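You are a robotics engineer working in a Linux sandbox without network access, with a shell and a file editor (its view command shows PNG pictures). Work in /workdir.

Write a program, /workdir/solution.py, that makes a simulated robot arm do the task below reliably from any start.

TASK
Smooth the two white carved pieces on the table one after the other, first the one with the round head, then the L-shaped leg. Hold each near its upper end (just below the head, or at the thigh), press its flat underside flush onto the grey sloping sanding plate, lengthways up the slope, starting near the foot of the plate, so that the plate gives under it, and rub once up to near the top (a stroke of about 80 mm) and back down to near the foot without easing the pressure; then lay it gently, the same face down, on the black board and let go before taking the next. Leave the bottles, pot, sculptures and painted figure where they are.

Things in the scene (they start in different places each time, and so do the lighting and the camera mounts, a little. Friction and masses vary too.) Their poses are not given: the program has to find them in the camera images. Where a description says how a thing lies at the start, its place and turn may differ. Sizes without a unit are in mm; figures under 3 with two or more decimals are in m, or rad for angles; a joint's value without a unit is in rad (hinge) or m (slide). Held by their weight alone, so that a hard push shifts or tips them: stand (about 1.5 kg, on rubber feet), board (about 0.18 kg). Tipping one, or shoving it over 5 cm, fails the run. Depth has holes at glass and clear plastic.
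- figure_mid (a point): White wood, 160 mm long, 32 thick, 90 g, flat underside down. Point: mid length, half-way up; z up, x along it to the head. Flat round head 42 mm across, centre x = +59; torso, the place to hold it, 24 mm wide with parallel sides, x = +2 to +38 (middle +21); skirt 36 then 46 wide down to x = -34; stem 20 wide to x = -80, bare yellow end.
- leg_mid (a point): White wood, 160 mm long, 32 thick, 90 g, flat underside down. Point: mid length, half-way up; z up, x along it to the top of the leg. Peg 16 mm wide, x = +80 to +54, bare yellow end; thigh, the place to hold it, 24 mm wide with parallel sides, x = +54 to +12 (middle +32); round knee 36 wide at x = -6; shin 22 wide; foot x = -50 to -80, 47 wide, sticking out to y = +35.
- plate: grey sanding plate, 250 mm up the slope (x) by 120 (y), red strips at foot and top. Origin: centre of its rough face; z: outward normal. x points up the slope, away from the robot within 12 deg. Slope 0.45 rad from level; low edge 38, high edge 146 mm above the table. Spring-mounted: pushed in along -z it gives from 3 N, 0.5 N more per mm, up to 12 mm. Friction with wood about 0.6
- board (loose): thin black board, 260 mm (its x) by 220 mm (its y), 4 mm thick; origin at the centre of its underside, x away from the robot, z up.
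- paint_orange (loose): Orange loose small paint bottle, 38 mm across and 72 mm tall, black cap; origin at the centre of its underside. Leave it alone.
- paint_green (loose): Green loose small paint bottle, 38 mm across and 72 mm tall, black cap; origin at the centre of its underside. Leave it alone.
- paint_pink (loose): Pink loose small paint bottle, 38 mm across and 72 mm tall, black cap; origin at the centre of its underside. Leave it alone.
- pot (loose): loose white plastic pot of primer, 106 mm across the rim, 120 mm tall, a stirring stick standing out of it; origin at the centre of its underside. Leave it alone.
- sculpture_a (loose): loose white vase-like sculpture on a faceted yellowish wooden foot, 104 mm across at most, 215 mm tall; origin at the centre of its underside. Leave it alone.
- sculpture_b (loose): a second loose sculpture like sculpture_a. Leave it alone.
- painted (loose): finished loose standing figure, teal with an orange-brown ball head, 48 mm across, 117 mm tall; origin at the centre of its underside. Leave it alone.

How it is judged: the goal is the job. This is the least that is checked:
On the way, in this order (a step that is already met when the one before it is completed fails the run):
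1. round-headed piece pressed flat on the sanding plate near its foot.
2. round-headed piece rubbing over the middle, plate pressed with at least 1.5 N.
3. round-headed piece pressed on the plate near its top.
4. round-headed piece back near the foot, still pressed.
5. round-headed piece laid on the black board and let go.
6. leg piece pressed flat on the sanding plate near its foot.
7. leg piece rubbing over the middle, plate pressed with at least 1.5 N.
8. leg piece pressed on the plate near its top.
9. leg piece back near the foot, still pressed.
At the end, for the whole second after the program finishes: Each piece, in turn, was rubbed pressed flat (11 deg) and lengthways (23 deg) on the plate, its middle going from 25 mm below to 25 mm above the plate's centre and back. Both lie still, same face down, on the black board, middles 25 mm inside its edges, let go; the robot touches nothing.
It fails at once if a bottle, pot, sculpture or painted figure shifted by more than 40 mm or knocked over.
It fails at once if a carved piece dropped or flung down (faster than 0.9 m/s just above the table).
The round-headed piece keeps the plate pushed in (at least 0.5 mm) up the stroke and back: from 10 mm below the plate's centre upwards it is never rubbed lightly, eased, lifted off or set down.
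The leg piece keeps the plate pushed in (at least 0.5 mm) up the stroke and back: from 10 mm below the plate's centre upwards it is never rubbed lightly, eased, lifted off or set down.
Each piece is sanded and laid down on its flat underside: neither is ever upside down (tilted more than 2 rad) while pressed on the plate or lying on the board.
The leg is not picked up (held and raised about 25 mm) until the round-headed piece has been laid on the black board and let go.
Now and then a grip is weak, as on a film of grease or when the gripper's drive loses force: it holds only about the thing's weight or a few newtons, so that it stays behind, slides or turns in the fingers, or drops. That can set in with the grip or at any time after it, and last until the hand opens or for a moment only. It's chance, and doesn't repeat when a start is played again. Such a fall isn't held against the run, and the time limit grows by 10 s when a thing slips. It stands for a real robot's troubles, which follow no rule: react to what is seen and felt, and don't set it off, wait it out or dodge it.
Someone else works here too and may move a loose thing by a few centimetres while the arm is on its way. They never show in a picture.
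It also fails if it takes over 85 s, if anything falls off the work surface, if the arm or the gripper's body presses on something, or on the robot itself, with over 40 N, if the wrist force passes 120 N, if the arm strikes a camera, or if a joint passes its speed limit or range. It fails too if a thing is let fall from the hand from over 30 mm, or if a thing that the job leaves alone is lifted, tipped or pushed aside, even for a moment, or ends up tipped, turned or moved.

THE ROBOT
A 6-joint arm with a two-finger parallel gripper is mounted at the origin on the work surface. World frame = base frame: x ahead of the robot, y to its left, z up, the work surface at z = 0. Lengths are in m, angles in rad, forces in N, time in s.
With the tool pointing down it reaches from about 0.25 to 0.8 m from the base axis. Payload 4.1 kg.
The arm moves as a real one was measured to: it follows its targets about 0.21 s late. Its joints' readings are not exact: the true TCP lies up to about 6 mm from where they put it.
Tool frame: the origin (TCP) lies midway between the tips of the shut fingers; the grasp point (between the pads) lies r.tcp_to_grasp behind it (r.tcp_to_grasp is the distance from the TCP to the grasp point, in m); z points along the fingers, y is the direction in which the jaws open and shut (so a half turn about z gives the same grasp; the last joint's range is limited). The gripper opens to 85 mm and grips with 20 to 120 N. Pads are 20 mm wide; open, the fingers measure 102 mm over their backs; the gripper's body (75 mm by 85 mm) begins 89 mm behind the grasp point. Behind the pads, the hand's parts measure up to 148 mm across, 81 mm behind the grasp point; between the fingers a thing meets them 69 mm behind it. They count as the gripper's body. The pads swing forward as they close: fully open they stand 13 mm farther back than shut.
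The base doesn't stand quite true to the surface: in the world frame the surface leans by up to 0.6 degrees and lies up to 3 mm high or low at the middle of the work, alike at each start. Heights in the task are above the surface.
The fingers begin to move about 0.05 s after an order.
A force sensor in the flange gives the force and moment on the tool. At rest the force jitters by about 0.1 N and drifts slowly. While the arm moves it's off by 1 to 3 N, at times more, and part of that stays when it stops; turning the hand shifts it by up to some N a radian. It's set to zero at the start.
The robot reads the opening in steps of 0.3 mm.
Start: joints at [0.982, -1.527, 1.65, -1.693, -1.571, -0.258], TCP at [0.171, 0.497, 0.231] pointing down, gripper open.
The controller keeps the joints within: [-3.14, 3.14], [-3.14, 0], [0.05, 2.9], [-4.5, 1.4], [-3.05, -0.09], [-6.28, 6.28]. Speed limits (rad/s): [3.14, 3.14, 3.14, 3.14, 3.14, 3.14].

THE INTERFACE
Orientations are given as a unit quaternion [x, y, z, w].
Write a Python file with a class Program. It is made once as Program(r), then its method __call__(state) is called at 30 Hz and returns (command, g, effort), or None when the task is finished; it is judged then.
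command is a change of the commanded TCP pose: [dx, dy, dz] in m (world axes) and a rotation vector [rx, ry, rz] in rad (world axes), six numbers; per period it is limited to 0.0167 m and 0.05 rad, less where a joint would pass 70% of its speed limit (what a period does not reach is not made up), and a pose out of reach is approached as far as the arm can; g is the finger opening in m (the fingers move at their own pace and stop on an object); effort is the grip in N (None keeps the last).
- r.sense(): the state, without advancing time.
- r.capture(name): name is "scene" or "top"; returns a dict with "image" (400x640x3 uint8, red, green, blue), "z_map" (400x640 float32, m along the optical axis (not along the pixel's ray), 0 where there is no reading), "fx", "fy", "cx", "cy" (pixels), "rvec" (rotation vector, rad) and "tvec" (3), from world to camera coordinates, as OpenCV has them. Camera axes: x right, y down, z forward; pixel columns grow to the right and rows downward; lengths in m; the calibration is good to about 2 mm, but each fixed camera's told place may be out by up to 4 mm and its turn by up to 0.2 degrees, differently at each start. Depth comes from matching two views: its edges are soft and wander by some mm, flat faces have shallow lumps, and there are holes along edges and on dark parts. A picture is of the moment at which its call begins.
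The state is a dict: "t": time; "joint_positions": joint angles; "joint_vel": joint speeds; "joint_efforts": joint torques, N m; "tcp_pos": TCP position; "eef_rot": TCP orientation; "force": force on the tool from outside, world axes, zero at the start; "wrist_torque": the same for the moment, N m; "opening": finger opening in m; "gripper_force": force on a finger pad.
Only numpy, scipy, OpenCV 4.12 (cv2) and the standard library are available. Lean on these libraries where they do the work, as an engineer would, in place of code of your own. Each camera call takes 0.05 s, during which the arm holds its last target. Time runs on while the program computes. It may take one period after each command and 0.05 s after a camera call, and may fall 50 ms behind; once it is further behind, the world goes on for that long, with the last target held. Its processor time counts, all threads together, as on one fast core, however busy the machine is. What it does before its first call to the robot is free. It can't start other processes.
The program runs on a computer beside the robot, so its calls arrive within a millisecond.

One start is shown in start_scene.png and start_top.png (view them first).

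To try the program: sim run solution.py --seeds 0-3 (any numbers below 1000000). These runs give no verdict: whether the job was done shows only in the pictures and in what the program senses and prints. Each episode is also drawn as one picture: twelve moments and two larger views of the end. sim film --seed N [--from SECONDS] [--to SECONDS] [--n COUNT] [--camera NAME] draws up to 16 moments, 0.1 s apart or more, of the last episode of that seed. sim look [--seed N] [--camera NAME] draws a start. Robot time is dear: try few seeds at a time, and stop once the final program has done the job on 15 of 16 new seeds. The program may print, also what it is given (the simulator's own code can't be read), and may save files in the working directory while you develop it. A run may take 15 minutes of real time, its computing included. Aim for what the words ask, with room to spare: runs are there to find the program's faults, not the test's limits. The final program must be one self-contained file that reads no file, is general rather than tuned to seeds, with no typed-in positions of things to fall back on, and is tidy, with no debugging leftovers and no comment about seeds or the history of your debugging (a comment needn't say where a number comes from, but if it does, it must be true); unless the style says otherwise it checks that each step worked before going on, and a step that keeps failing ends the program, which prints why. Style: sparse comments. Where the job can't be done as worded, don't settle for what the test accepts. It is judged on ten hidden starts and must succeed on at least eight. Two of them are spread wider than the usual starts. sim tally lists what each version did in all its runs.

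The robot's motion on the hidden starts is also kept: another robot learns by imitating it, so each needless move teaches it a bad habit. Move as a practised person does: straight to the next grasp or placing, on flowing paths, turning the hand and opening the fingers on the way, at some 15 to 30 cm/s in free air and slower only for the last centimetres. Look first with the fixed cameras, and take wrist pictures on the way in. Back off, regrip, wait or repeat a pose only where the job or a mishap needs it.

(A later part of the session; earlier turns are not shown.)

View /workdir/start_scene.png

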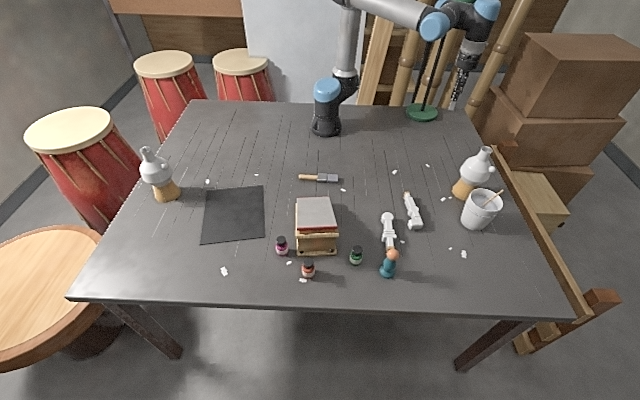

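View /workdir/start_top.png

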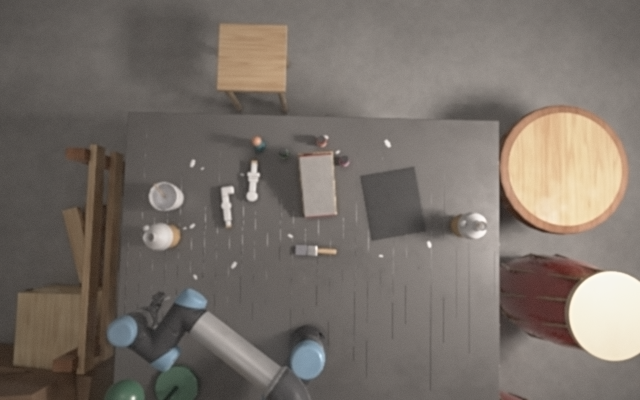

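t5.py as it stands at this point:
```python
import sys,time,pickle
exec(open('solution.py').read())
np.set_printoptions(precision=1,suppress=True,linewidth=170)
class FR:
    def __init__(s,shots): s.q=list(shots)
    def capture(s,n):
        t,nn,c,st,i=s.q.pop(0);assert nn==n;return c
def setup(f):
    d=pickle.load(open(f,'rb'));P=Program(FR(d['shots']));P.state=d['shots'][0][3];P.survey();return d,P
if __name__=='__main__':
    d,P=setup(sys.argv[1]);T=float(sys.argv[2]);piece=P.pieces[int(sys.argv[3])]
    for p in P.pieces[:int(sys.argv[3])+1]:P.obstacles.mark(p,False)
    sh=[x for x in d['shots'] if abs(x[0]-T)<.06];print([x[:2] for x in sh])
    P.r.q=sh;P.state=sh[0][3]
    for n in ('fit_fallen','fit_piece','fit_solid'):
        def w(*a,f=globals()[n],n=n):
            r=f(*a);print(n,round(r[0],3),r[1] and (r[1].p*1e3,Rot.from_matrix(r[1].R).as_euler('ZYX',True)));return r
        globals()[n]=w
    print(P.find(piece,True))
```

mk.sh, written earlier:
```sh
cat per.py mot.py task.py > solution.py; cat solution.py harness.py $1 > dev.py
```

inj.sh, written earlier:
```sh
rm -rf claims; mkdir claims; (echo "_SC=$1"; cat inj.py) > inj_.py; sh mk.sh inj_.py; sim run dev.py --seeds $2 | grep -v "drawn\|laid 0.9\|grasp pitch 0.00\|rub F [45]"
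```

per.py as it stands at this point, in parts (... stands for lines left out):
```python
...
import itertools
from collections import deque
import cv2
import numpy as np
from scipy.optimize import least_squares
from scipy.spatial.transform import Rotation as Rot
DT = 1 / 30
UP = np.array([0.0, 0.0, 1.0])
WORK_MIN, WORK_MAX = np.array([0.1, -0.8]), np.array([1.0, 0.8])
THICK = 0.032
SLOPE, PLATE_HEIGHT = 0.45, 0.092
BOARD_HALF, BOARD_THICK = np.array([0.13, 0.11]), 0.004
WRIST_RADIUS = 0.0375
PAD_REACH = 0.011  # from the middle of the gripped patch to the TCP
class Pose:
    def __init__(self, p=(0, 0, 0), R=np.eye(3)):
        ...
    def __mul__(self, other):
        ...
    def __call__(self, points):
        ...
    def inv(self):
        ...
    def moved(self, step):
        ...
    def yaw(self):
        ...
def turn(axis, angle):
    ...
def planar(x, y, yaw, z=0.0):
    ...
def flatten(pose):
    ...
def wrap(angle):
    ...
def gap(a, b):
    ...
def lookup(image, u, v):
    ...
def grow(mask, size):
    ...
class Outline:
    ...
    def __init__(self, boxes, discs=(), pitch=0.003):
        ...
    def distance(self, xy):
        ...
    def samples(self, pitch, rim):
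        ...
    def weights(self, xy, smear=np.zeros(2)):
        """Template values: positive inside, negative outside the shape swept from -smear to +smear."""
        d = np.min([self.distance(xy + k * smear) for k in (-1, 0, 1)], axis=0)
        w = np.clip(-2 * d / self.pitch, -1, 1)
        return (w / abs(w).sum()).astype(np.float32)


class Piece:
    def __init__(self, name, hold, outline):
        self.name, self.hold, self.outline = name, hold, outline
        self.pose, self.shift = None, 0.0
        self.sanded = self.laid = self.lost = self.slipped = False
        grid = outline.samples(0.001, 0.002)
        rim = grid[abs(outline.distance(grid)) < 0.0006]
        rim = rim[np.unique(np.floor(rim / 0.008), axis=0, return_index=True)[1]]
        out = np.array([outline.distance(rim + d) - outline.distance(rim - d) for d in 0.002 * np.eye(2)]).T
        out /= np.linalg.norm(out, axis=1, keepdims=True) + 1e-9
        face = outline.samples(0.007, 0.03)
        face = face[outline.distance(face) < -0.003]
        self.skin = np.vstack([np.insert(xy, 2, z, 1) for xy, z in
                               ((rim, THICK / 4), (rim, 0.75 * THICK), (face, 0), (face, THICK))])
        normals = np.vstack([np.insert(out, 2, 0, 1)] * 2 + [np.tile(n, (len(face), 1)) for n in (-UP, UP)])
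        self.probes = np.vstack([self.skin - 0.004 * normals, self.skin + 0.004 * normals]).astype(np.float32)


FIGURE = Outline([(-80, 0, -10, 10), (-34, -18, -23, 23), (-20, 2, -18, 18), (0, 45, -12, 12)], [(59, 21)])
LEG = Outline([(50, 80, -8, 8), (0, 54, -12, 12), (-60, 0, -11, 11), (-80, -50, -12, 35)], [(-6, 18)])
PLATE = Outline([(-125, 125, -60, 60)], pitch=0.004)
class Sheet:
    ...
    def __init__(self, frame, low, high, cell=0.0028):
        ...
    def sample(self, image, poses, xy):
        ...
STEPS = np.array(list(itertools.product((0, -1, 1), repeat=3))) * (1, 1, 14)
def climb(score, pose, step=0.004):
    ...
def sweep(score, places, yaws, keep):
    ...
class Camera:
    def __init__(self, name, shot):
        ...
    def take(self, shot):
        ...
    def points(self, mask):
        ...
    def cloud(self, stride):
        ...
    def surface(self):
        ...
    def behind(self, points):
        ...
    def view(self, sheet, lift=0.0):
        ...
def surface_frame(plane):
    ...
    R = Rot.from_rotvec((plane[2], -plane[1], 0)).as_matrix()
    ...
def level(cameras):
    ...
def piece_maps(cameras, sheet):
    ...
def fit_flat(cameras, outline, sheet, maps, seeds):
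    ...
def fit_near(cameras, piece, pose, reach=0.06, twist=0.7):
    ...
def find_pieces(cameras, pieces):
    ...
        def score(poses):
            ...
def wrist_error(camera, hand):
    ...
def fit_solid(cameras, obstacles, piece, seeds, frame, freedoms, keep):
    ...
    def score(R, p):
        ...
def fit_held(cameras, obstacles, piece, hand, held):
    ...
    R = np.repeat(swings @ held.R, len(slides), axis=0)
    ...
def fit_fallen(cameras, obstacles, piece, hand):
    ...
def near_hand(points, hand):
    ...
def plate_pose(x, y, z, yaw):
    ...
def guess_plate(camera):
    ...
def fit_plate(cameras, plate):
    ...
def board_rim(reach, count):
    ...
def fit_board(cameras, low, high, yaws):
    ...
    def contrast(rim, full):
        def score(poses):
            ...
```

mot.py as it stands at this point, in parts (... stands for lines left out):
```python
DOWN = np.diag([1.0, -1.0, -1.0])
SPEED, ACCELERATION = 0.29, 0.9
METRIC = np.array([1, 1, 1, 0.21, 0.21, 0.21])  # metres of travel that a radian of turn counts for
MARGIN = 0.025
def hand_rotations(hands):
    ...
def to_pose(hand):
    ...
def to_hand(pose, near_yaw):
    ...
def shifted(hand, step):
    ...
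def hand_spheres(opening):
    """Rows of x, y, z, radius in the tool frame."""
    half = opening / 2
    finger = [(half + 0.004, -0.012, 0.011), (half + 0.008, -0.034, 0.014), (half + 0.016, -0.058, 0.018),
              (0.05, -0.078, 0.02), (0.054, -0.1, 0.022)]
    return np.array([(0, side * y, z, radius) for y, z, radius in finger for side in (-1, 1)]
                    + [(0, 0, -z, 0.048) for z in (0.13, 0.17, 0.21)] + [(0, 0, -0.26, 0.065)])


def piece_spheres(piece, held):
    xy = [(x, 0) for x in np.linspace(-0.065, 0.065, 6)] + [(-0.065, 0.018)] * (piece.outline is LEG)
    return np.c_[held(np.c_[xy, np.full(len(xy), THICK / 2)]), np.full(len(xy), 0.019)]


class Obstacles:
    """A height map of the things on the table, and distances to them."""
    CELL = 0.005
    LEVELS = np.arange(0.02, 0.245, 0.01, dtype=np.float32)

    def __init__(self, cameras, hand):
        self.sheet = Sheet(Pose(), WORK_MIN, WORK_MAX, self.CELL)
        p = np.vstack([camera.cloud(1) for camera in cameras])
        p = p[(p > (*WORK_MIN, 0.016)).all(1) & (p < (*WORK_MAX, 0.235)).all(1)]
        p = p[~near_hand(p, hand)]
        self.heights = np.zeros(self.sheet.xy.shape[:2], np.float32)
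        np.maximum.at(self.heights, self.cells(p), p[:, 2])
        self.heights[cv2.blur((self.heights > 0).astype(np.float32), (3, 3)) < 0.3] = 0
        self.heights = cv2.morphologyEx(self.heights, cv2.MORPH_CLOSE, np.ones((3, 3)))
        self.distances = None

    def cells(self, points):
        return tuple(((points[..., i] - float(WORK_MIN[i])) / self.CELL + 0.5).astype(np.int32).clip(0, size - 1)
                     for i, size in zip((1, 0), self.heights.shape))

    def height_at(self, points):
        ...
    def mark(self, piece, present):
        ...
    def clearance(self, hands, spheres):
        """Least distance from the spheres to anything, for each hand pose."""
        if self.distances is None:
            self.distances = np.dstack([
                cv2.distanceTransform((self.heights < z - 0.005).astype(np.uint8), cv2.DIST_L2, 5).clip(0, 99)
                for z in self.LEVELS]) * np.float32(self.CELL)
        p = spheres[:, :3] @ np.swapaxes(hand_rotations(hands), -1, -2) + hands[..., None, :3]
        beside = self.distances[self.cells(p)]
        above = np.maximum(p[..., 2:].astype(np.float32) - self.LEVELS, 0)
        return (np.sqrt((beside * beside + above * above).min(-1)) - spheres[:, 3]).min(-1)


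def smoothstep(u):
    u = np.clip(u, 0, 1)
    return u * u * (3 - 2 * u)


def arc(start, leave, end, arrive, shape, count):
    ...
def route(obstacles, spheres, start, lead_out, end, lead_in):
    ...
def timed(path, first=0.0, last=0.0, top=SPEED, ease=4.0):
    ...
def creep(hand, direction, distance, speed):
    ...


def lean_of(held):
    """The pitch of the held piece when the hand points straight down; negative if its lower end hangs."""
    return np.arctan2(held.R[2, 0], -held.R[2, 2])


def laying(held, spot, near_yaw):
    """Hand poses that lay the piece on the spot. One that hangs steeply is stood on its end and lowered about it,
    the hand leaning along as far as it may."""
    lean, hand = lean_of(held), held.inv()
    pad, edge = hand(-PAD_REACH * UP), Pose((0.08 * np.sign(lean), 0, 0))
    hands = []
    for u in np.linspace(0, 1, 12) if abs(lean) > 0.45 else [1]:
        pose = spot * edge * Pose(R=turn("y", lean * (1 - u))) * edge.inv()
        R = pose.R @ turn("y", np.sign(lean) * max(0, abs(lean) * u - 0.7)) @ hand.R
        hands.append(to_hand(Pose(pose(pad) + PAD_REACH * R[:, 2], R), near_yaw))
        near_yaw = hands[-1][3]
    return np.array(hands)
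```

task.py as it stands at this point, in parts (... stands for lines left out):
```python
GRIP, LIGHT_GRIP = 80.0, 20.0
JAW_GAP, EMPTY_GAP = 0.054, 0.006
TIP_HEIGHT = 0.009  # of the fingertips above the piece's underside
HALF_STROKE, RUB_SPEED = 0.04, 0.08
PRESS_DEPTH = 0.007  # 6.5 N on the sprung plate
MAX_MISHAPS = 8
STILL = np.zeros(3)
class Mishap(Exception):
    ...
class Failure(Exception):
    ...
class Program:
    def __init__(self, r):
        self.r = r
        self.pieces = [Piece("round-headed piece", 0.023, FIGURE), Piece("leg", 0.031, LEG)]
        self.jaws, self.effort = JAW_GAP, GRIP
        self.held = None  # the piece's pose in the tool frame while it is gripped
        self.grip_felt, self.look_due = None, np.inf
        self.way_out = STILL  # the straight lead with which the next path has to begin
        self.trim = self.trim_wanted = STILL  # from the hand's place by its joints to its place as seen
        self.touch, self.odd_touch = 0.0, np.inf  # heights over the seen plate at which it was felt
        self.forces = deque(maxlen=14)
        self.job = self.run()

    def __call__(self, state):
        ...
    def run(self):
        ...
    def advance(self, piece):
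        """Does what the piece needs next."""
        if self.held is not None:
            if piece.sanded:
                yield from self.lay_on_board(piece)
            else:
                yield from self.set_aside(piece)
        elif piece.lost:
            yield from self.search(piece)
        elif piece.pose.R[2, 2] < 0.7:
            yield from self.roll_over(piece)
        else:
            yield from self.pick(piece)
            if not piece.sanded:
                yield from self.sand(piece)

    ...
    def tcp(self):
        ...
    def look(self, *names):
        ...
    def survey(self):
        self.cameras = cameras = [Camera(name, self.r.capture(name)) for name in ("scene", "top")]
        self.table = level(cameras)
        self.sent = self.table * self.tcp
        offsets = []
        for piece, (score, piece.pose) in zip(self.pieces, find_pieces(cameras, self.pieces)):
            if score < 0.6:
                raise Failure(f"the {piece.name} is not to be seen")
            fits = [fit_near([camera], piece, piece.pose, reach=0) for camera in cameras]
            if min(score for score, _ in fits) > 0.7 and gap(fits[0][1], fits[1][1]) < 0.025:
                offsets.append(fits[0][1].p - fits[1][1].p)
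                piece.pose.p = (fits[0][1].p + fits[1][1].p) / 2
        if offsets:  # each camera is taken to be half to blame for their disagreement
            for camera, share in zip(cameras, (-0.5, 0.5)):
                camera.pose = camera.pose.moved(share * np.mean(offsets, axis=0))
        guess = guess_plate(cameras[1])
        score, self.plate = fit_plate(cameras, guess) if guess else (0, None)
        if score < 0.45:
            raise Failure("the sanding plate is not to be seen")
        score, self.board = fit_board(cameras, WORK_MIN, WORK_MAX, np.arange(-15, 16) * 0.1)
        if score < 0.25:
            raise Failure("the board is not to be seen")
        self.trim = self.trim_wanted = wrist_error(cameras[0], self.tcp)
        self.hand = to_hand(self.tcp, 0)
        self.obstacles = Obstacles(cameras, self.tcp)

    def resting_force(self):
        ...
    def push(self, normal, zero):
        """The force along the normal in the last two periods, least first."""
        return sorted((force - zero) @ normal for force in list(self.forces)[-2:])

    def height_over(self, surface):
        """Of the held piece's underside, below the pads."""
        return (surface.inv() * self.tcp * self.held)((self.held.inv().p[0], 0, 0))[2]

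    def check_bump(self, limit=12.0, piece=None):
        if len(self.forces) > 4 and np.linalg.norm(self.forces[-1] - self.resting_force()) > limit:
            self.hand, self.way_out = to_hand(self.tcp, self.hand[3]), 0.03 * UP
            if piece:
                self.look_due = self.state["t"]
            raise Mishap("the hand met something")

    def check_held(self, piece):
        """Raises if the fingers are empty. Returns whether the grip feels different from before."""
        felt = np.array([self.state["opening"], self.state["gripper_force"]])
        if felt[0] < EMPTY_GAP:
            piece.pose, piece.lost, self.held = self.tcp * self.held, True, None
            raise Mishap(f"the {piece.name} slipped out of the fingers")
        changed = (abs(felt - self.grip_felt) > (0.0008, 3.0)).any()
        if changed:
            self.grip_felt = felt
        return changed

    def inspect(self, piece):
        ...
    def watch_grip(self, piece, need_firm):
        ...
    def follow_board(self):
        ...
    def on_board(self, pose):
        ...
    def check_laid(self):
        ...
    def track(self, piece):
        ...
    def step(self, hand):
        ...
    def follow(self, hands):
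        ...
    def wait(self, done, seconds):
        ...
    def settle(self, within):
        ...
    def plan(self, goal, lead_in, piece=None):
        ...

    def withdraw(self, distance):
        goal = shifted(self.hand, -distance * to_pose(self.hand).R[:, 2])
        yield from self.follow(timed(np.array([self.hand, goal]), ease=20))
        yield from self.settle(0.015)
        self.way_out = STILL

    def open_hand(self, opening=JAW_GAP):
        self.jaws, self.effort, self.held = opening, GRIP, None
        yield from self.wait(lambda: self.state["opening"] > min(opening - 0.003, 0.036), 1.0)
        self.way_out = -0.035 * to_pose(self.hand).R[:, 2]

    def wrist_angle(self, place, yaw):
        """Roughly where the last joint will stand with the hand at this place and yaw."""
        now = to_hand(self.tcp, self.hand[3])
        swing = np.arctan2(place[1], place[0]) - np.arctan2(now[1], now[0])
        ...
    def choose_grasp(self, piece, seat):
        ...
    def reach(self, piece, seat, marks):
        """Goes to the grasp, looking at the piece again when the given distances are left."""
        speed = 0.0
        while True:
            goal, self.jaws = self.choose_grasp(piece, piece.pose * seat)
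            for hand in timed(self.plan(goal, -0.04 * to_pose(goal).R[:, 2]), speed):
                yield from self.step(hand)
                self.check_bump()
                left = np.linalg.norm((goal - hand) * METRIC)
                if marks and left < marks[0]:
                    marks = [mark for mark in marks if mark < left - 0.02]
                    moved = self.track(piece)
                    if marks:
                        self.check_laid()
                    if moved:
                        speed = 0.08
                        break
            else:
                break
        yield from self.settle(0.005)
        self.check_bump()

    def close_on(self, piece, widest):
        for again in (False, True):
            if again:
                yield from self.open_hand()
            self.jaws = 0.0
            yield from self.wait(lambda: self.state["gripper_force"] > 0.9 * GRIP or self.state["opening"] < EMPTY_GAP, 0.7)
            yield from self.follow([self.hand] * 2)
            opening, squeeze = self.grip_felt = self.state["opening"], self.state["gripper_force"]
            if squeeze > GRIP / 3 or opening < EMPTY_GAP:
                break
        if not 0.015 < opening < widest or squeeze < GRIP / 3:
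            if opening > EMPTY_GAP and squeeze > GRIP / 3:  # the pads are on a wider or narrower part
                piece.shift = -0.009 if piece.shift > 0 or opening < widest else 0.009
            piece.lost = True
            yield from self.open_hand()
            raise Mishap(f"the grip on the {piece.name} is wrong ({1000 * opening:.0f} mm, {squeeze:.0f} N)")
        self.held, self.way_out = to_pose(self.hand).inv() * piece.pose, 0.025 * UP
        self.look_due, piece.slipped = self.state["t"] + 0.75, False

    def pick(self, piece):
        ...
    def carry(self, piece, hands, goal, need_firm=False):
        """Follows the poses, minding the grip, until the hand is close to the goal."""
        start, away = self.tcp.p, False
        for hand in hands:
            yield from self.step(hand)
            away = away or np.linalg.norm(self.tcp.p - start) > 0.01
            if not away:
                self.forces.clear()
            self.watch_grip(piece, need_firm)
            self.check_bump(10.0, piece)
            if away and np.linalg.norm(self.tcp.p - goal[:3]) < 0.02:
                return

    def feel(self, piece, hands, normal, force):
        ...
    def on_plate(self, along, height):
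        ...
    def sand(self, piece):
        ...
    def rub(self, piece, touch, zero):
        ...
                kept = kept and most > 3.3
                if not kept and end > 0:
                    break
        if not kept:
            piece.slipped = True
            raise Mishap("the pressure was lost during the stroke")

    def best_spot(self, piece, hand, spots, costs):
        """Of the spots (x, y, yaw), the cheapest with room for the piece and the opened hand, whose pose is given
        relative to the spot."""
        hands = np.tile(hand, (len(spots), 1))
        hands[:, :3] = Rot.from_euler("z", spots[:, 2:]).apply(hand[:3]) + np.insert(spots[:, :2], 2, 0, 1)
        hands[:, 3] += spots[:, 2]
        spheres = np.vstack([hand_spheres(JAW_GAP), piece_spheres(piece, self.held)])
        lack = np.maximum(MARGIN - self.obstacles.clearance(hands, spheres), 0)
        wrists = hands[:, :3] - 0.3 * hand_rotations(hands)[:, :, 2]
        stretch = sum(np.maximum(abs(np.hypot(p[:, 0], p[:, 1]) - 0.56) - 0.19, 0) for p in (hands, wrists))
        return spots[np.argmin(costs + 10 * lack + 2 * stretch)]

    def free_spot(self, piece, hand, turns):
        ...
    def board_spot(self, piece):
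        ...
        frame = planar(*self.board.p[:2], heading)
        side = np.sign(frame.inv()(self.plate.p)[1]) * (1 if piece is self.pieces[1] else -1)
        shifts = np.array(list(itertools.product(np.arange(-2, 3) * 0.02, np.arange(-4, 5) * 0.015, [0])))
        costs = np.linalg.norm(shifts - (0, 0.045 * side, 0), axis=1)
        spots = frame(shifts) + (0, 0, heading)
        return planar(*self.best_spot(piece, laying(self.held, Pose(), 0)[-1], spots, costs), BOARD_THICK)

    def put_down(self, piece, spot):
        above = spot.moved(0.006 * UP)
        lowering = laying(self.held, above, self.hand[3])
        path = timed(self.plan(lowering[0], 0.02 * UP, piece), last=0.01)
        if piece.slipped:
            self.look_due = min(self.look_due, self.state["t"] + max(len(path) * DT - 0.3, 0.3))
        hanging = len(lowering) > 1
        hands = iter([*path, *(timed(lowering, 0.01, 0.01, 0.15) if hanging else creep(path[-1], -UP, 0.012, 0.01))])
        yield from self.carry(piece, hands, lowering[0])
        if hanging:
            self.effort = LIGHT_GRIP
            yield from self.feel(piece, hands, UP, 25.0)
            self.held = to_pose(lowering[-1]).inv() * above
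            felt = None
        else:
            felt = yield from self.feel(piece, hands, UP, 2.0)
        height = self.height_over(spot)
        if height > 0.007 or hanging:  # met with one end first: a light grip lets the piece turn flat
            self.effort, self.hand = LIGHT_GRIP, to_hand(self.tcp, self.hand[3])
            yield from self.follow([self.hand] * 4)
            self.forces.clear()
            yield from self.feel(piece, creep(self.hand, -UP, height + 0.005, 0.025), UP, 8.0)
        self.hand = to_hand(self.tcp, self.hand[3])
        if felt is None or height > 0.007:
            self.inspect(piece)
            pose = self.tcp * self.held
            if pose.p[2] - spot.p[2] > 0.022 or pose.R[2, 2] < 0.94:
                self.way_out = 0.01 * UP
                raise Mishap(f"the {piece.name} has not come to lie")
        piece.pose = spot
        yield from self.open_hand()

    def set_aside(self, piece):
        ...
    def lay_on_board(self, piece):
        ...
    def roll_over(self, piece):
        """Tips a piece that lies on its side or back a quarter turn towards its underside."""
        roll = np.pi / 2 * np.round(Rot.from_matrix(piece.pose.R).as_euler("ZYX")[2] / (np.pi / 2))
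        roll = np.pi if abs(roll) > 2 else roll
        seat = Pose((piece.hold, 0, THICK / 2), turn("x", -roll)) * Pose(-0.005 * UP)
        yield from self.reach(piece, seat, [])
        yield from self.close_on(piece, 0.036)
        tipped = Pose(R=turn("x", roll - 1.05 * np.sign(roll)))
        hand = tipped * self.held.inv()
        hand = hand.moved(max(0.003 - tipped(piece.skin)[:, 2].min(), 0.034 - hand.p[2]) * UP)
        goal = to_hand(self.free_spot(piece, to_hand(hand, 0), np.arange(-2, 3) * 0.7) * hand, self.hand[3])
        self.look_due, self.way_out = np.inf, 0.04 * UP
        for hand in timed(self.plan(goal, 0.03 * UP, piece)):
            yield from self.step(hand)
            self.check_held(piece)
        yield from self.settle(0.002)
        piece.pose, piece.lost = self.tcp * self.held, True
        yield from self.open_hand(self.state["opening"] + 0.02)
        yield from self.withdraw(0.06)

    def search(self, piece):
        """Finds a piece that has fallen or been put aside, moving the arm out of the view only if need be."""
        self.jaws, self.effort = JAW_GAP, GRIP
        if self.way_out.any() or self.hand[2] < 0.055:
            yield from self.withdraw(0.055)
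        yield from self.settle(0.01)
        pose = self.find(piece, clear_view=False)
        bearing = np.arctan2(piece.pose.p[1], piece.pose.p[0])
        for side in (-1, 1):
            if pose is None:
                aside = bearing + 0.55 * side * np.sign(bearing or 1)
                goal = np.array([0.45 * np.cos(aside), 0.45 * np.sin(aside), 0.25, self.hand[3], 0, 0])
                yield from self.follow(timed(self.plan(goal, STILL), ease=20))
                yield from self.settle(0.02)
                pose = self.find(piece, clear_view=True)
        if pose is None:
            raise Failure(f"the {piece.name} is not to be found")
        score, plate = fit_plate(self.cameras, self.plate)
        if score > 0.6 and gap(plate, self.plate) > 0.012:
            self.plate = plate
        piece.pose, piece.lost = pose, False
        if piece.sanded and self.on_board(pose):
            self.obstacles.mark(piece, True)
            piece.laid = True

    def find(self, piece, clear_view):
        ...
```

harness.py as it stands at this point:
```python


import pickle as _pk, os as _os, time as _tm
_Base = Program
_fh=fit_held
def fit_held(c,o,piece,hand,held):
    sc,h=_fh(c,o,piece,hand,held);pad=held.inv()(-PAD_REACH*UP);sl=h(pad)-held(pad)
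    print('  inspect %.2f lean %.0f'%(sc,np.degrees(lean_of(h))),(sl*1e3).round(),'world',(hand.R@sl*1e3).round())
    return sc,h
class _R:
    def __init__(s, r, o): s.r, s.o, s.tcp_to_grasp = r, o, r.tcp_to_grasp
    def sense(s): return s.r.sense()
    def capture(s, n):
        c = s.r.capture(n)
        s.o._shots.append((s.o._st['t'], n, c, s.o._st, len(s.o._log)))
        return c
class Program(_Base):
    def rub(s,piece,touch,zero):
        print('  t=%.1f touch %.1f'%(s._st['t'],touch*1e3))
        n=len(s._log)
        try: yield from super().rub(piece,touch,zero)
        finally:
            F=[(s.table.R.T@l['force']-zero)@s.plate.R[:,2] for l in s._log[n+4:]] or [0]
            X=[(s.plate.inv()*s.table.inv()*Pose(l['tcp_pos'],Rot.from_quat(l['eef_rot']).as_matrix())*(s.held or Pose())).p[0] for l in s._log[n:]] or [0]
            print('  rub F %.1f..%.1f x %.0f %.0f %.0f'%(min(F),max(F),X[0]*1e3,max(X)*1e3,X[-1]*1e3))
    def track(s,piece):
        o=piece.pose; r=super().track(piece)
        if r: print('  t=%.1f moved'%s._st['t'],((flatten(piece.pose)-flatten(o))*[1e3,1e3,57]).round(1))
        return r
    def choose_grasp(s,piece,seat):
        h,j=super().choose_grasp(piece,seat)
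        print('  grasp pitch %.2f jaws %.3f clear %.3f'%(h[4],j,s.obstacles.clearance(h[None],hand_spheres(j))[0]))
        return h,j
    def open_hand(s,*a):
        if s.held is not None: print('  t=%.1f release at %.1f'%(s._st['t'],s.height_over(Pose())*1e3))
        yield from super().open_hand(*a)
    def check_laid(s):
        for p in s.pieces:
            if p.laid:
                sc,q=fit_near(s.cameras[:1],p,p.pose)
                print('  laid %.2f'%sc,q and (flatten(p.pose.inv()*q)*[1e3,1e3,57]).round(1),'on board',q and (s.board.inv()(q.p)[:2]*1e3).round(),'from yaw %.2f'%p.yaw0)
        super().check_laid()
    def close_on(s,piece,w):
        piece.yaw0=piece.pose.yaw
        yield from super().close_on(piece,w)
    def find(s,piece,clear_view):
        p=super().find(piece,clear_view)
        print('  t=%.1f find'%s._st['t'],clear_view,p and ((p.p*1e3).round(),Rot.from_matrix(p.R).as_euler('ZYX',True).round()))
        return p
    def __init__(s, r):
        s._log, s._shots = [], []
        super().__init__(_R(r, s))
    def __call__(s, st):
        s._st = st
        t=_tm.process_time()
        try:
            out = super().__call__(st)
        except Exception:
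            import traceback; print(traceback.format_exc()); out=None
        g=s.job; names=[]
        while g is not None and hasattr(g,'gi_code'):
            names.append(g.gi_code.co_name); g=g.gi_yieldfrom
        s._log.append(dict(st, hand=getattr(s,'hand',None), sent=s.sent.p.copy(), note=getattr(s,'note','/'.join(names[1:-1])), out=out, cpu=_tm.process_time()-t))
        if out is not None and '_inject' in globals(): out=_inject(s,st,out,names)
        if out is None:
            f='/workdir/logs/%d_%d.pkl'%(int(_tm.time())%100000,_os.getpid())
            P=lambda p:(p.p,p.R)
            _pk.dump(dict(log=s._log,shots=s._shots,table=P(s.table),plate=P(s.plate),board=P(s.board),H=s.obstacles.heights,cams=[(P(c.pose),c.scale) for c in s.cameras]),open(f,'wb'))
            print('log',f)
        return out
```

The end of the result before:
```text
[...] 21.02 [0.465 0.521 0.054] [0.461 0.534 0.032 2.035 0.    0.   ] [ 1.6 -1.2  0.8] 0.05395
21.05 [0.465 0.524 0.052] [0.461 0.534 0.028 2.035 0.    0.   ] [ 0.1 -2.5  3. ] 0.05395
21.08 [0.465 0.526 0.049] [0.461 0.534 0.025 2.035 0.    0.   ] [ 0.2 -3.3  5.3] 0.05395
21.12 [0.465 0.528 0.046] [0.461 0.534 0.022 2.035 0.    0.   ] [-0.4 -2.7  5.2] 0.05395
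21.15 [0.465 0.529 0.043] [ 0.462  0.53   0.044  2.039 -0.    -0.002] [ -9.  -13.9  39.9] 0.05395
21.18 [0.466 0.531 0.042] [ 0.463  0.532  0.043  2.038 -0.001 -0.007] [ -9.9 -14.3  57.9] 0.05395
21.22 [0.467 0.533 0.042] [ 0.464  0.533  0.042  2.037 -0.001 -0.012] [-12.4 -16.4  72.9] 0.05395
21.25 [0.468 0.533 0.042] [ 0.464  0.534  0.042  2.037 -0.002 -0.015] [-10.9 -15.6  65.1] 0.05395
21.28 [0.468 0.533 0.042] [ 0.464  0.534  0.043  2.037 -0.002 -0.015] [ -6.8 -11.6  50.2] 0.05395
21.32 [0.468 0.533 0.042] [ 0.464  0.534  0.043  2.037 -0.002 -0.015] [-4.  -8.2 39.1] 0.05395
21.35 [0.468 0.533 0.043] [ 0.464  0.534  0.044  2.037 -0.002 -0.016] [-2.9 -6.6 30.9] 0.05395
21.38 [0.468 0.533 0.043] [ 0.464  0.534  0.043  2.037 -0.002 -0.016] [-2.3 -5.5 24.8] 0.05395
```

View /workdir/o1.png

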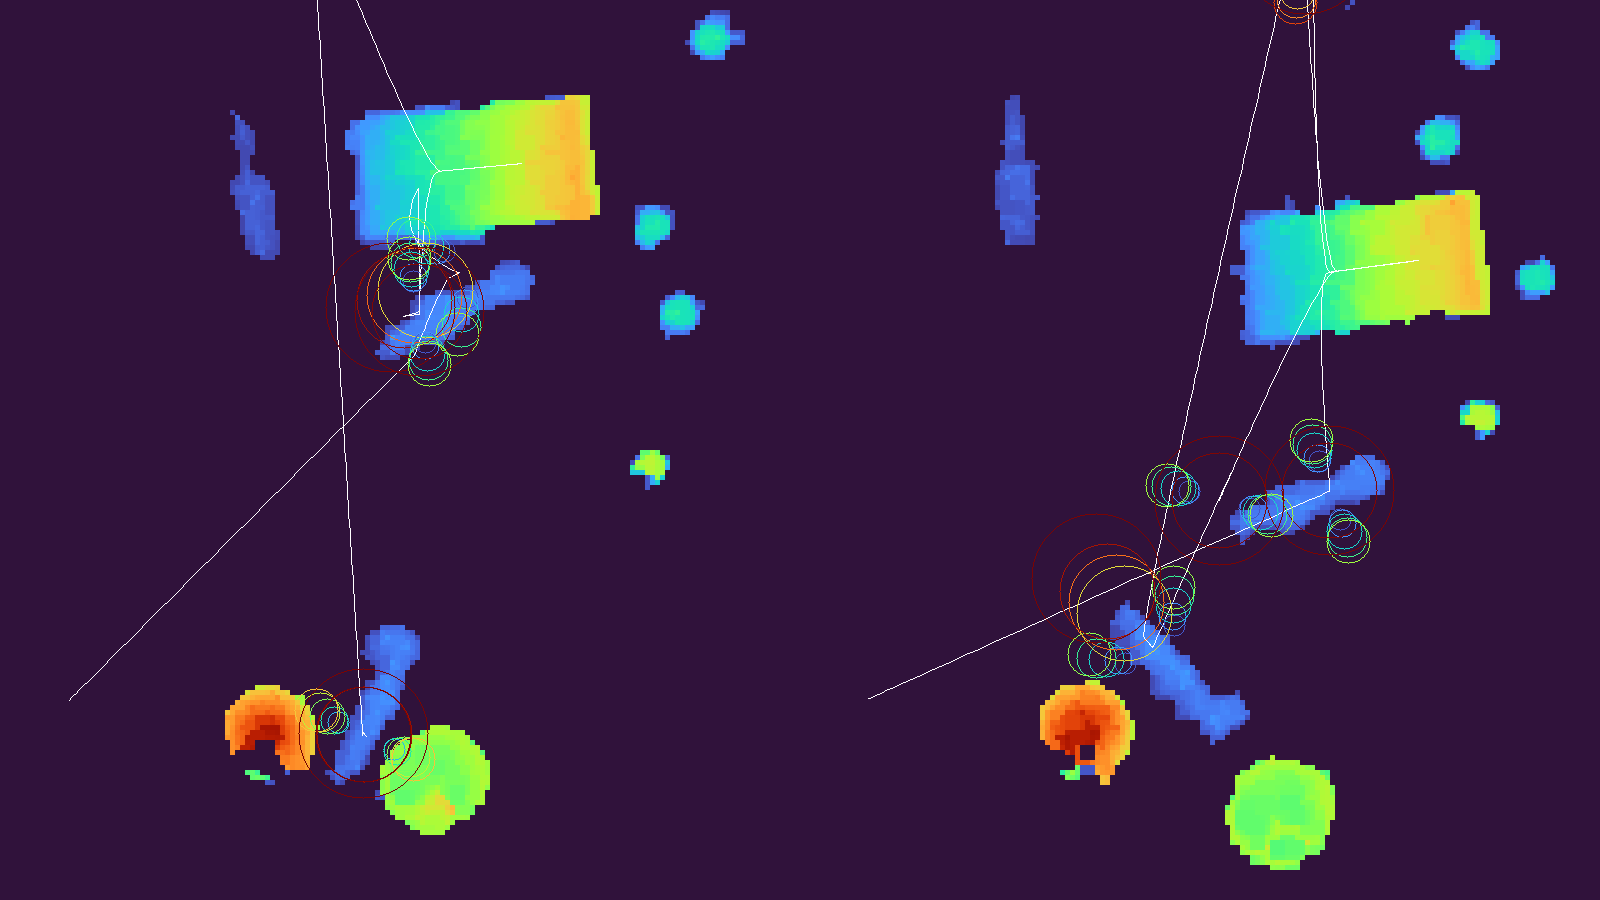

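```bash
cd /workdir; cat > t10.py <<'E'
from t5 import *
import glob
im=np.zeros((2,2,1000,600),'f4')
for f in sorted(glob.glob('logs/26[679]*.pkl')):
    d,P=setup(f);cam=P.cameras[0]
    for t,n,c,st,i in d['shots'][2:]:
        if n!='scene':continue
        o=st['opening'];k=0 if .05<o<.056 else 1 if .017<o<.022 else None
        if k is None: continue
        cam.take(c);P.state=st;h=P.tcp;h=h.moved(wrist_error(cam,h))
        p=h.inv()(cam.cloud(1));p=p[(abs(p[:,:2])<.099).all(1)&(p[:,2]>-.33)&(p[:,2]<0)&(h(p)[:,2]>P.obstacles.height_at(h(p))+.02)]
        for a in (0,1):
            np.add.at(im[k,a],((p[:,2]*3000+999).astype(int),(p[:,a]*3000+300).astype(int)),1)
out=[]
for k in (0,1):
  for a in (1,0):
    x=cv2.cvtColor(np.clip(cv2.GaussianBlur(im[k,a],(0,0),2)*700,0,255).astype('u1'),cv2.COLOR_GRAY2BGR)
    for s in hand_spheres((.054,.02)[k]): cv2.circle(x,(int(s[a]*3000+300),int(s[2]*3000+999)),int(s[3]*3000),(0,0,255))
    out.append(x[:,50:550])
cv2.imwrite('o1.png',np.hstack(out))
E
python3 t10.py
```

View /workdir/o1.png

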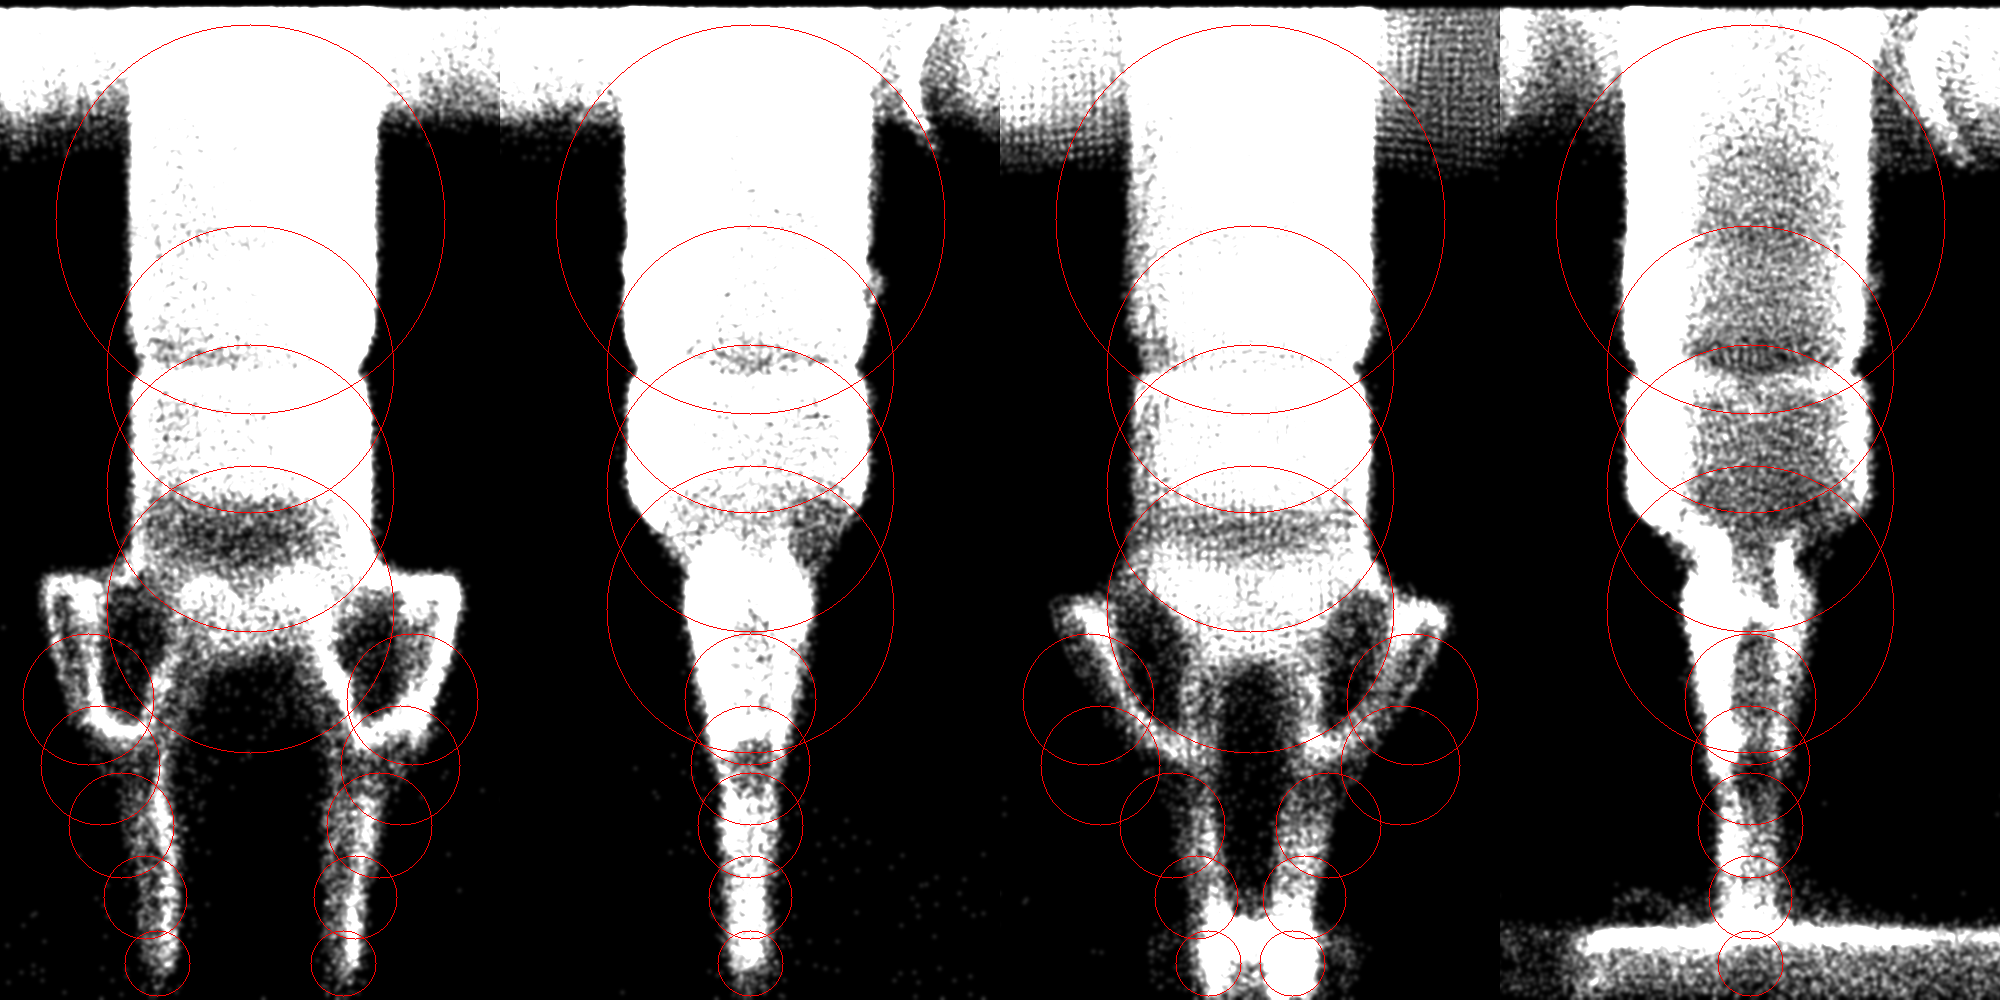

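```bash
cd /workdir; python3 - <<'E'
s=open('per.py').read()
s=s.replace('''    def __init__(self, name, hold, outline):
        self.name, self.hold, self.outline = name, hold, outline
''','''    """Holds are (x, y, width) in mm: first the one to sand by, then others by which to pull it out of a tight place."""

    def __init__(self, name, outline, holds):
        self.name, self.outline, self.holds = name, outline, np.array(holds) / 1000
''')
open('per.py','w').write(s)
s=open('mot.py').read()
a=s.index("    finger = [");b=s.index("def piece_spheres")
s=s[:a]+'''    finger = [(half + 0.004, -0.011, 0.011), (half + 0.005, -0.032, 0.012), (half + 0.006, -0.055, 0.013),
              (half + 0.016, -0.088, 0.02), (0.054, -0.108, 0.021), (0.054, -0.13, 0.02)]
    return np.array([(0, side * y, z, radius) for y, z, radius in finger for side in (-1, 1)]
                    + [(0, 0, -z, 0.047) for z in (0.145, 0.185, 0.225)] + [(0, 0, -0.375, 0.15)])


'''+s[b:]
s=s.replace("def __init__(self, cameras, hand):","def __init__(self, cameras, hand, plate):")
s=s.replace('''np.ones((3, 3)))
        self.distances = None
''','''np.ones((3, 3)))
        # Depth misses the rims of tall things and the stick in the pot.
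        off_plate = PLATE.distance(planar(*flatten(plate)).inv()(np.insert(self.sheet.xy, 2, 0, 2))) > 0.025
        tall = np.where((self.heights > 0.1) & off_plate, np.maximum(self.heights, 0.18), 0).astype(np.float32)
        self.heights = np.maximum(self.heights, cv2.dilate(tall, cv2.getStructuringElement(cv2.MORPH_CROSS, (3, 3))))
        self.distances = None
''')
a=s.index("        if self.distances is None:");b=s.index("def smoothstep")
s=s[:a]+'''        if self.distances is None:
            self.distances = np.dstack([
                cv2.distanceTransform((self.heights < z - 0.005).astype(np.uint8), cv2.DIST_L2, 5).clip(0, 99)
                for z in self.LEVELS]) * np.float32(self.CELL)
        p = spheres[:, :3] @ np.swapaxes(hand_rotations(hands), -1, -2) + hands[..., None, :3]
        cells = self.cells(p)
        beside = self.distances[cells]
        above = np.maximum(p[..., 2:].astype(np.float32) - self.LEVELS, 0)
        sunk = np.clip(self.heights[cells] - p[..., 2], 0, 0.03)
        return (np.sqrt((beside * beside + above * above).min(-1)) - sunk - spheres[:, 3]).min(-1)


'''+s[b:]
s=s.replace('''def laying(held, spot, near_yaw):''','''def laying(held, spot, near_yaw):''').replace("if abs(lean) > 0.45 else","if abs(lean) > 0.5 else")
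open('mot.py','w').write(s)

s=open('task.py').read()
s=s.replace('''[Piece("round-headed piece", 0.023, FIGURE), Piece("leg", 0.031, LEG)]''','''[Piece("round-headed piece", FIGURE, [(23, 0, 24), (-57, 0, 20), (59, 0, 42)]),
                       Piece("leg", LEG, [(31, 0, 24), (-36, 0, 22), (-65, 11.5, 47), (67, 0, 16)])]''')
s=s.replace("Obstacles(cameras, self.tcp)","Obstacles(cameras, self.tcp, self.plate)")
s=s.replace('''            yield from self.pick(piece)
            if not piece.sanded:
''','''            well_held = yield from self.pick(piece)
            if well_held and not piece.sanded:
''')
a=s.index("    def check_bump");b=s.index("    def check_held")
s=s[:a]+'''    def check_bump(self, piece):
        if len(self.forces) > 4 and np.linalg.norm(self.forces[-1] - self.resting_force()) > 10.0:
            self.hand, self.way_out = shifted(to_hand(self.tcp, self.hand[3]), 0.005 * UP), 0.03 * UP
            self.look_due, piece.lost = self.state["t"], self.held is None
            self.caution += 0.006
            self.forces.clear()
            raise Mishap("the hand met something")

'''+s[b:]
s=s.replace("self.check_bump(10.0, piece)","self.check_bump(piece)").replace("self.check_bump()","self.check_bump(piece)")
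s=s.replace("        self.forces = deque","        self.caution = 0.0  # room added round a grasp after a bump\n        self.forces = deque")
a=s.index("    def choose_grasp");b=s.index("    def carry")
s=s[:a]+'''    def choose_grasp(self, piece, seats):
        """Seats are pairs of a width and a frame on the piece, at the fingertips, with z up and x along it. The hand
        leans, opens less or leaves the first seat only where something stands close. Returns the seat's index, the
        hand pose and the opening."""
        leans = np.array([0, 0.2, -0.2, 0.38, -0.33])
        options = []
        for index, (width, seat) in enumerate(seats):
            seat = piece.pose * seat
            poses = [seat * Pose((-0.0115 * np.tan(lean), 0, 0.004 * abs(lean)), turn("y", lean) @ DOWN) for lean in leans]
            descents = np.array([[shifted(to_hand(pose, 0), -d * pose.R[:, 2]) for d in (0, 0.02, 0.04)] for pose in poses])
            for spare in (0.03, 0.02):
                rooms = self.obstacles.clearance(descents, hand_spheres(width + spare)).min(1) - self.caution
                costs = (400 * np.maximum(0.016 - rooms, 0) + 3000 * np.maximum(0.006 - rooms, 0)
                         + 4 * abs(leans) + (spare < 0.03) + 8 * (index > 0))
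                options += [(cost, room, index, pose, width + spare) for cost, room, pose in zip(costs, rooms, poses)]
            if min(option[0] for option in options) < 8:
                break
        _, room, index, pose, jaws = min(options, key=lambda option: option[0])
        if room + self.caution < -0.008:
            raise Failure(f"there is no room for the hand at the {piece.name}")
        hands = [to_hand(pose * Pose(R=turn("z", half_turn)), self.hand[3]) for half_turn in (0, np.pi)]
        to_plate = wrap(self.plate.yaw - piece.pose.yaw)

        def awkwardness(hand):
            wrist = max(abs(self.wrist_angle(hand, hand[3])), abs(self.wrist_angle(self.plate.p, hand[3] + to_plate)))
            return abs(hand[3] - self.hand[3]) + 10 * (wrist > 5.3)

        return index, min(hands, key=awkwardness), jaws

    def reach(self, piece, seats, marks):
        """Goes to a grasp, looking at the piece again when the given distances are left. Returns the seat's index."""
        speed, moved = 0.0, True
        while moved:
            index, goal, self.jaws = self.choose_grasp(piece, seats)
            moved = False
            for hand in timed(self.plan(goal, -0.04 * to_pose(goal).R[:, 2]), speed):
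                yield from self.step(hand)
                self.check_bump(piece)
                left = np.linalg.norm((goal - hand) * METRIC)
                if marks and left < marks[0]:
                    marks = [mark for mark in marks if mark < left - 0.02]
                    moved, speed = self.track(piece), 0.08
                    if marks:
                        self.check_laid()
                    if moved:
                        break
        for _ in range(24):
            if np.linalg.norm(self.tcp.p - goal[:3]) < 0.005:
                break
            yield from self.step(goal)
            self.check_bump(piece)
        return index

    def close_on(self, piece, width):
        spread = self.jaws
        for again in (False, True):
            if again:
                yield from self.open_hand(spread)
            self.jaws = 0.0
            yield from self.wait(lambda: self.state["gripper_force"] > 0.9 * GRIP or self.state["opening"] < EMPTY_GAP, 0.7)
            yield from self.follow([self.hand] * 2)
            opening, squeeze = self.grip_felt = self.state["opening"], self.state["gripper_force"]
            if squeeze > GRIP / 3 or opening < EMPTY_GAP:
                break
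        if not -0.009 < opening - width < 0.0015 or squeeze < GRIP / 3:  # a firm grip reads some 4 mm narrow
            if opening > EMPTY_GAP and squeeze > GRIP / 3:
                piece.shift = -0.009 if piece.shift > 0 or opening < width else 0.009
            piece.lost = True
            yield from self.open_hand(spread)
            raise Mishap(f"the grip on the {piece.name} is wrong ({1000 * opening:.0f} mm, {squeeze:.0f} N)")
        self.held, self.way_out = to_pose(self.hand).inv() * piece.pose, 0.025 * UP
        self.look_due, self.spread, piece.slipped = self.state["t"] + 0.75, spread, False

    def pick(self, piece):
        """Returns whether the piece is held by the place to sand it by."""
        self.obstacles.mark(piece, False)
        flat = piece.pose.R[2, 2] > 0.9999 and piece.pose.p[2] <= BOARD_THICK
        seats = [(width, Pose((x + piece.shift, y, TIP_HEIGHT))) for x, y, width in piece.holds]
        index = yield from self.reach(piece, seats, [0.13, 0.042] if flat else [])
        yield from self.close_on(piece, seats[index][0])
        return index == 0

'''+s[b:]
s=s.replace('''    def open_hand(self, opening=JAW_GAP):
        self.jaws, self.effort, self.held = opening, GRIP, None
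        yield from self.wait(lambda: self.state["opening"] > min(opening - 0.003, 0.036), 1.0)
''','''    def open_hand(self, opening):
        self.jaws, self.effort, self.held = opening, GRIP, None
        yield from self.wait(lambda: self.state["opening"] > opening - 0.014, 1.0)
''')
s=s.replace("        yield from self.open_hand()\n","        yield from self.open_hand(self.spread)\n")
s=s.replace("        self.jaws, self.effort = JAW_GAP, GRIP\n        self.held = None","        self.jaws, self.effort = JAW_GAP, GRIP\n        self.spread = JAW_GAP  # the opening with which the piece was taken and is let go\n        self.held = None")
s=s.replace("""        self.jaws, self.effort = JAW_GAP, GRIP
        if self.way_out""","""        self.jaws, self.effort = self.jaws or self.spread, GRIP
        if self.way_out""")
a=s.index("    def best_spot");b=s.index("    def put_down")
s=s[:a]+'''    def spot_costs(self, hand, spots, spheres):
        """Hand poses at the spots (x, y, yaw), given one relative to the spot, and a cost for want of room or reach."""
        hands = np.tile(hand, (len(spots), 1))
        hands[:, :3] = Rot.from_euler("z", spots[:, 2:]).apply(hand[:3]) + np.insert(spots[:, :2], 2, 0, 1)
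        hands[:, 3] += spots[:, 2]
        lack = np.maximum(MARGIN - self.obstacles.clearance(hands, spheres), 0)
        wrists = hands[:, :3] - 0.3 * hand_rotations(hands)[:, :, 2]
        stretch = sum(np.maximum(abs(np.hypot(p[:, 0], p[:, 1]) - 0.56) - 0.19, 0) for p in (hands, wrists))
        return hands, 10 * lack + 2 * stretch

    def free_spot(self, piece, hand, turns):
        """The nearest place on the table that the piece can be brought to and taken from again."""
        line = np.arange(-7, 8) * 0.03
        shifts = np.array(list(itertools.product(line, line, turns)))
        spots = shifts + (*(self.tcp * self.held).p[:2], self.hand[3] - hand[3])
        spheres = np.vstack([hand_spheres(self.spread), piece_spheres(piece, self.held)])
        hands, costs = self.spot_costs(hand, spots, spheres)
        costs += self.spot_costs(np.r_[piece.holds[0, :2], TIP_HEIGHT, 0, 0, 0], spots, hand_spheres(JAW_GAP))[1]
        costs += np.linalg.norm(shifts * (1, 1, 0.1), axis=1)
        best = np.argsort(costs)[:80]
        ways = np.linspace(self.hand, hands[best], 8)
        ways[..., 2] = max(self.hand[2], hand[2]) + 0.04
        clear = self.obstacles.clearance(ways, spheres)
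        lack = np.maximum(np.minimum(clear[0], MARGIN) - clear, 0).max(0)
        return planar(*spots[best[np.argmin(costs[best] + 20 * lack)]])

    def board_spot(self, piece):
        """Side by side, the first piece on the side away from the plate."""
        heading = self.board.yaw + np.pi / 2 * np.round(wrap(self.plate.yaw - self.board.yaw) / (np.pi / 2))
        frame = planar(*self.board.p[:2], heading)
        side = np.sign(frame.inv()(self.plate.p)[1]) * (1 if piece is self.pieces[1] else -1)
        shifts = np.array(list(itertools.product(np.arange(-2, 3) * 0.02, np.arange(-4, 5) * 0.015, [0])))
        spots = frame(shifts) + (0, 0, heading)
        spheres = np.vstack([hand_spheres(self.spread), piece_spheres(piece, self.held)])
        _, costs = self.spot_costs(laying(self.held, Pose(), 0)[-1], spots, spheres)
        return planar(*spots[np.argmin(costs + np.linalg.norm(shifts - (0, 0.045 * side, 0), axis=1))], BOARD_THICK)

'''+s[b:]
s=s.replace('''        seat = Pose((piece.hold, 0, THICK / 2), turn("x", -roll)) * Pose(-0.005 * UP)
        yield from self.reach(piece, seat, [])
        yield from self.close_on(piece, 0.036)
''','''        x, _, width = piece.holds[0]
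        width = width if roll == np.pi else THICK
        yield from self.reach(piece, [(width, Pose((x, 0, THICK / 2), turn("x", -roll)) * Pose(-0.005 * UP))], [])
        yield from self.close_on(piece, width)
''').replace('''self.open_hand(self.state["opening"] + 0.02)
''','''self.open_hand(width + 0.016)
        yield from self.wait(lambda: False, 0.2)
''')
open('task.py','w').write(s)
s=open('harness.py').read()
s=s.replace("h,j=super().choose_grasp","i,h,j=super().choose_grasp").replace("        return h,j","        return i,h,j").replace("'  grasp pitch %.2f jaws %.3f clear %.3f'%(h[4]","'  grasp %d pitch %.2f jaws %.3f clear %.3f'%(i,h[4]")
open('harness.py','w').write(s)
E
sed -i 's/grasp pitch 0.00/grasp 0 pitch 0.00 jaws 0.054 clear 0.[01]/' inj.sh
sh mk.sh; cat > mc.py <<'E'
from t5 import *
import glob,copy
rng=np.random.default_rng(int(sys.argv[1]));res=[]
def lag(h):
    h=np.vstack([h,np.tile(h[-1],(15,1))]);y=h[0].copy();o=[]
    for x in h: y+=(x-y)*.24;o.append(y.copy())
    return np.array(o)
def put(P,hand):
    P.hand=hand;w=P.table*to_pose(hand).moved(-P.trim);P.state=dict(P.state,tcp_pos=w.p,eef_rot=Rot.from_matrix(w.R).as_quat(),opening=.02)
for f in sorted(glob.glob('logs/26[679]*.pkl')):
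    d,P=setup(f);h0=P.hand.copy();s0=P.state
    for p in P.pieces:P.obstacles.mark(p,False)
    ob=P.obstacles;n=0
    while n<12:
        pc=P.pieces[rng.integers(2)];pc.pose=planar(rng.uniform(.36,.68),rng.uniform(.1,.58),rng.uniform(-3.14,3.14))
        c=ob.clearance(np.array([to_hand(pc.pose*Pose(R=DOWN),0)]),piece_spheres(pc,Pose(R=DOWN)))[0]
        if not .002<c<.05: continue
        n+=1;P.held=None;P.state=s0
        if pc is P.pieces[0]: P.hand=h0;P.way_out=STILL
        else: P.hand=to_hand(P.board*Pose((0,-.045,.009),DOWN),0);P.way_out=.035*UP
        seats=[(w,Pose((x,y,TIP_HEIGHT))) for x,y,w in pc.holds]
        try: i,g,P.jaws=P.choose_grasp(pc,seats)
        except Failure: res.append((9,c,0,0,0,0,0));continue
        P.spread=P.jaws;cg=ob.clearance(g[None],hand_spheres(P.jaws))[0]
        t0=time.process_time();a=lag(timed(P.plan(g,-.04*to_pose(g).R[:,2])));ca=ob.clearance(a,hand_spheres(P.jaws)).min()
        put(P,g);P.held=to_pose(g).inv()*pc.pose;P.way_out=.025*UP
        sp=np.vstack([hand_spheres(.02),piece_spheres(pc,P.held)])
        t0=time.process_time()
        if i==0: e=P.on_plate(-.04,.006);b=lag(timed(P.plan(e,.016*P.plate.R[:,2],pc)))
        else:
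            e=laying(P.held,P.free_spot(pc,laying(P.held,Pose(),0)[-1],(0,-.6,.6)).moved(.006*UP),g[3])[0];b=lag(timed(P.plan(e,.02*UP,pc)))
        t1=time.process_time()-t0
        k=np.linalg.norm((b-e)*METRIC,axis=1)>.045;cb=ob.clearance(b[k],sp) if k.any() else np.ones(1)
        res.append((i,c,cg,ca,cb.min(),len(b)/30,t1))
        if min(ca,cb.min())<min(.002,c,cg)-.002: print(f,pc.name,flatten(pc.pose).round(2).tolist(),i,(np.array([c,cg,ca,cb.min()])*1e3).round(),'at',cb.argmin(),len(b),b[k][cb.argmin()][:3]*1e3)
r=np.array(res);print(len(r),np.unique(r[:,0],return_counts=True));r=r[r[:,0]<9]
for j,n in enumerate(['piece','grasp','approach','carry','dur','cpu'],1):print(n,np.percentile(r[:,j],[0,5,25,50,95,100])*1e3)
E
export OMP_NUM_THREADS=1 OPENBLAS_NUM_THREADS=1; python3 mc.py 0
```

```text
logs/26654_10956.pkl round-headed piece [0.65, 0.56, 0.65] 0 [  6.  18. -17.   6.] at 0 108 [665.5 575.1  10. ]
logs/26759_18032.pkl leg [0.39, 0.43, -0.05] 2 [ 6. 20. -2.  6.] at 0 50 [328.3 443.3  10.8]
logs/26963_27260.pkl round-headed piece [0.66, 0.54, 0.74] 2 [ 28.  22. -31.  21.] at 8 69 [697.6 572.8  29. ]
192 (array([0., 1., 2., 3.]), array([169,  11,   9,   3]))
piece [ 3.   6.  18.  29.  48.  49.9]
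grasp [ -0.   10.   19.   34.  107.6 131. ]
approach [-30.9   5.1  16.   20.2  71.1 123.7]
carry [  -0.     6.    13.9   17.6   25.4 1000. ]
dur [1500.  1600.  2600.  3133.3 4133.3 4333.3]
cpu [ 6.7  7.1  7.5  7.9 44.6 53.6]
```

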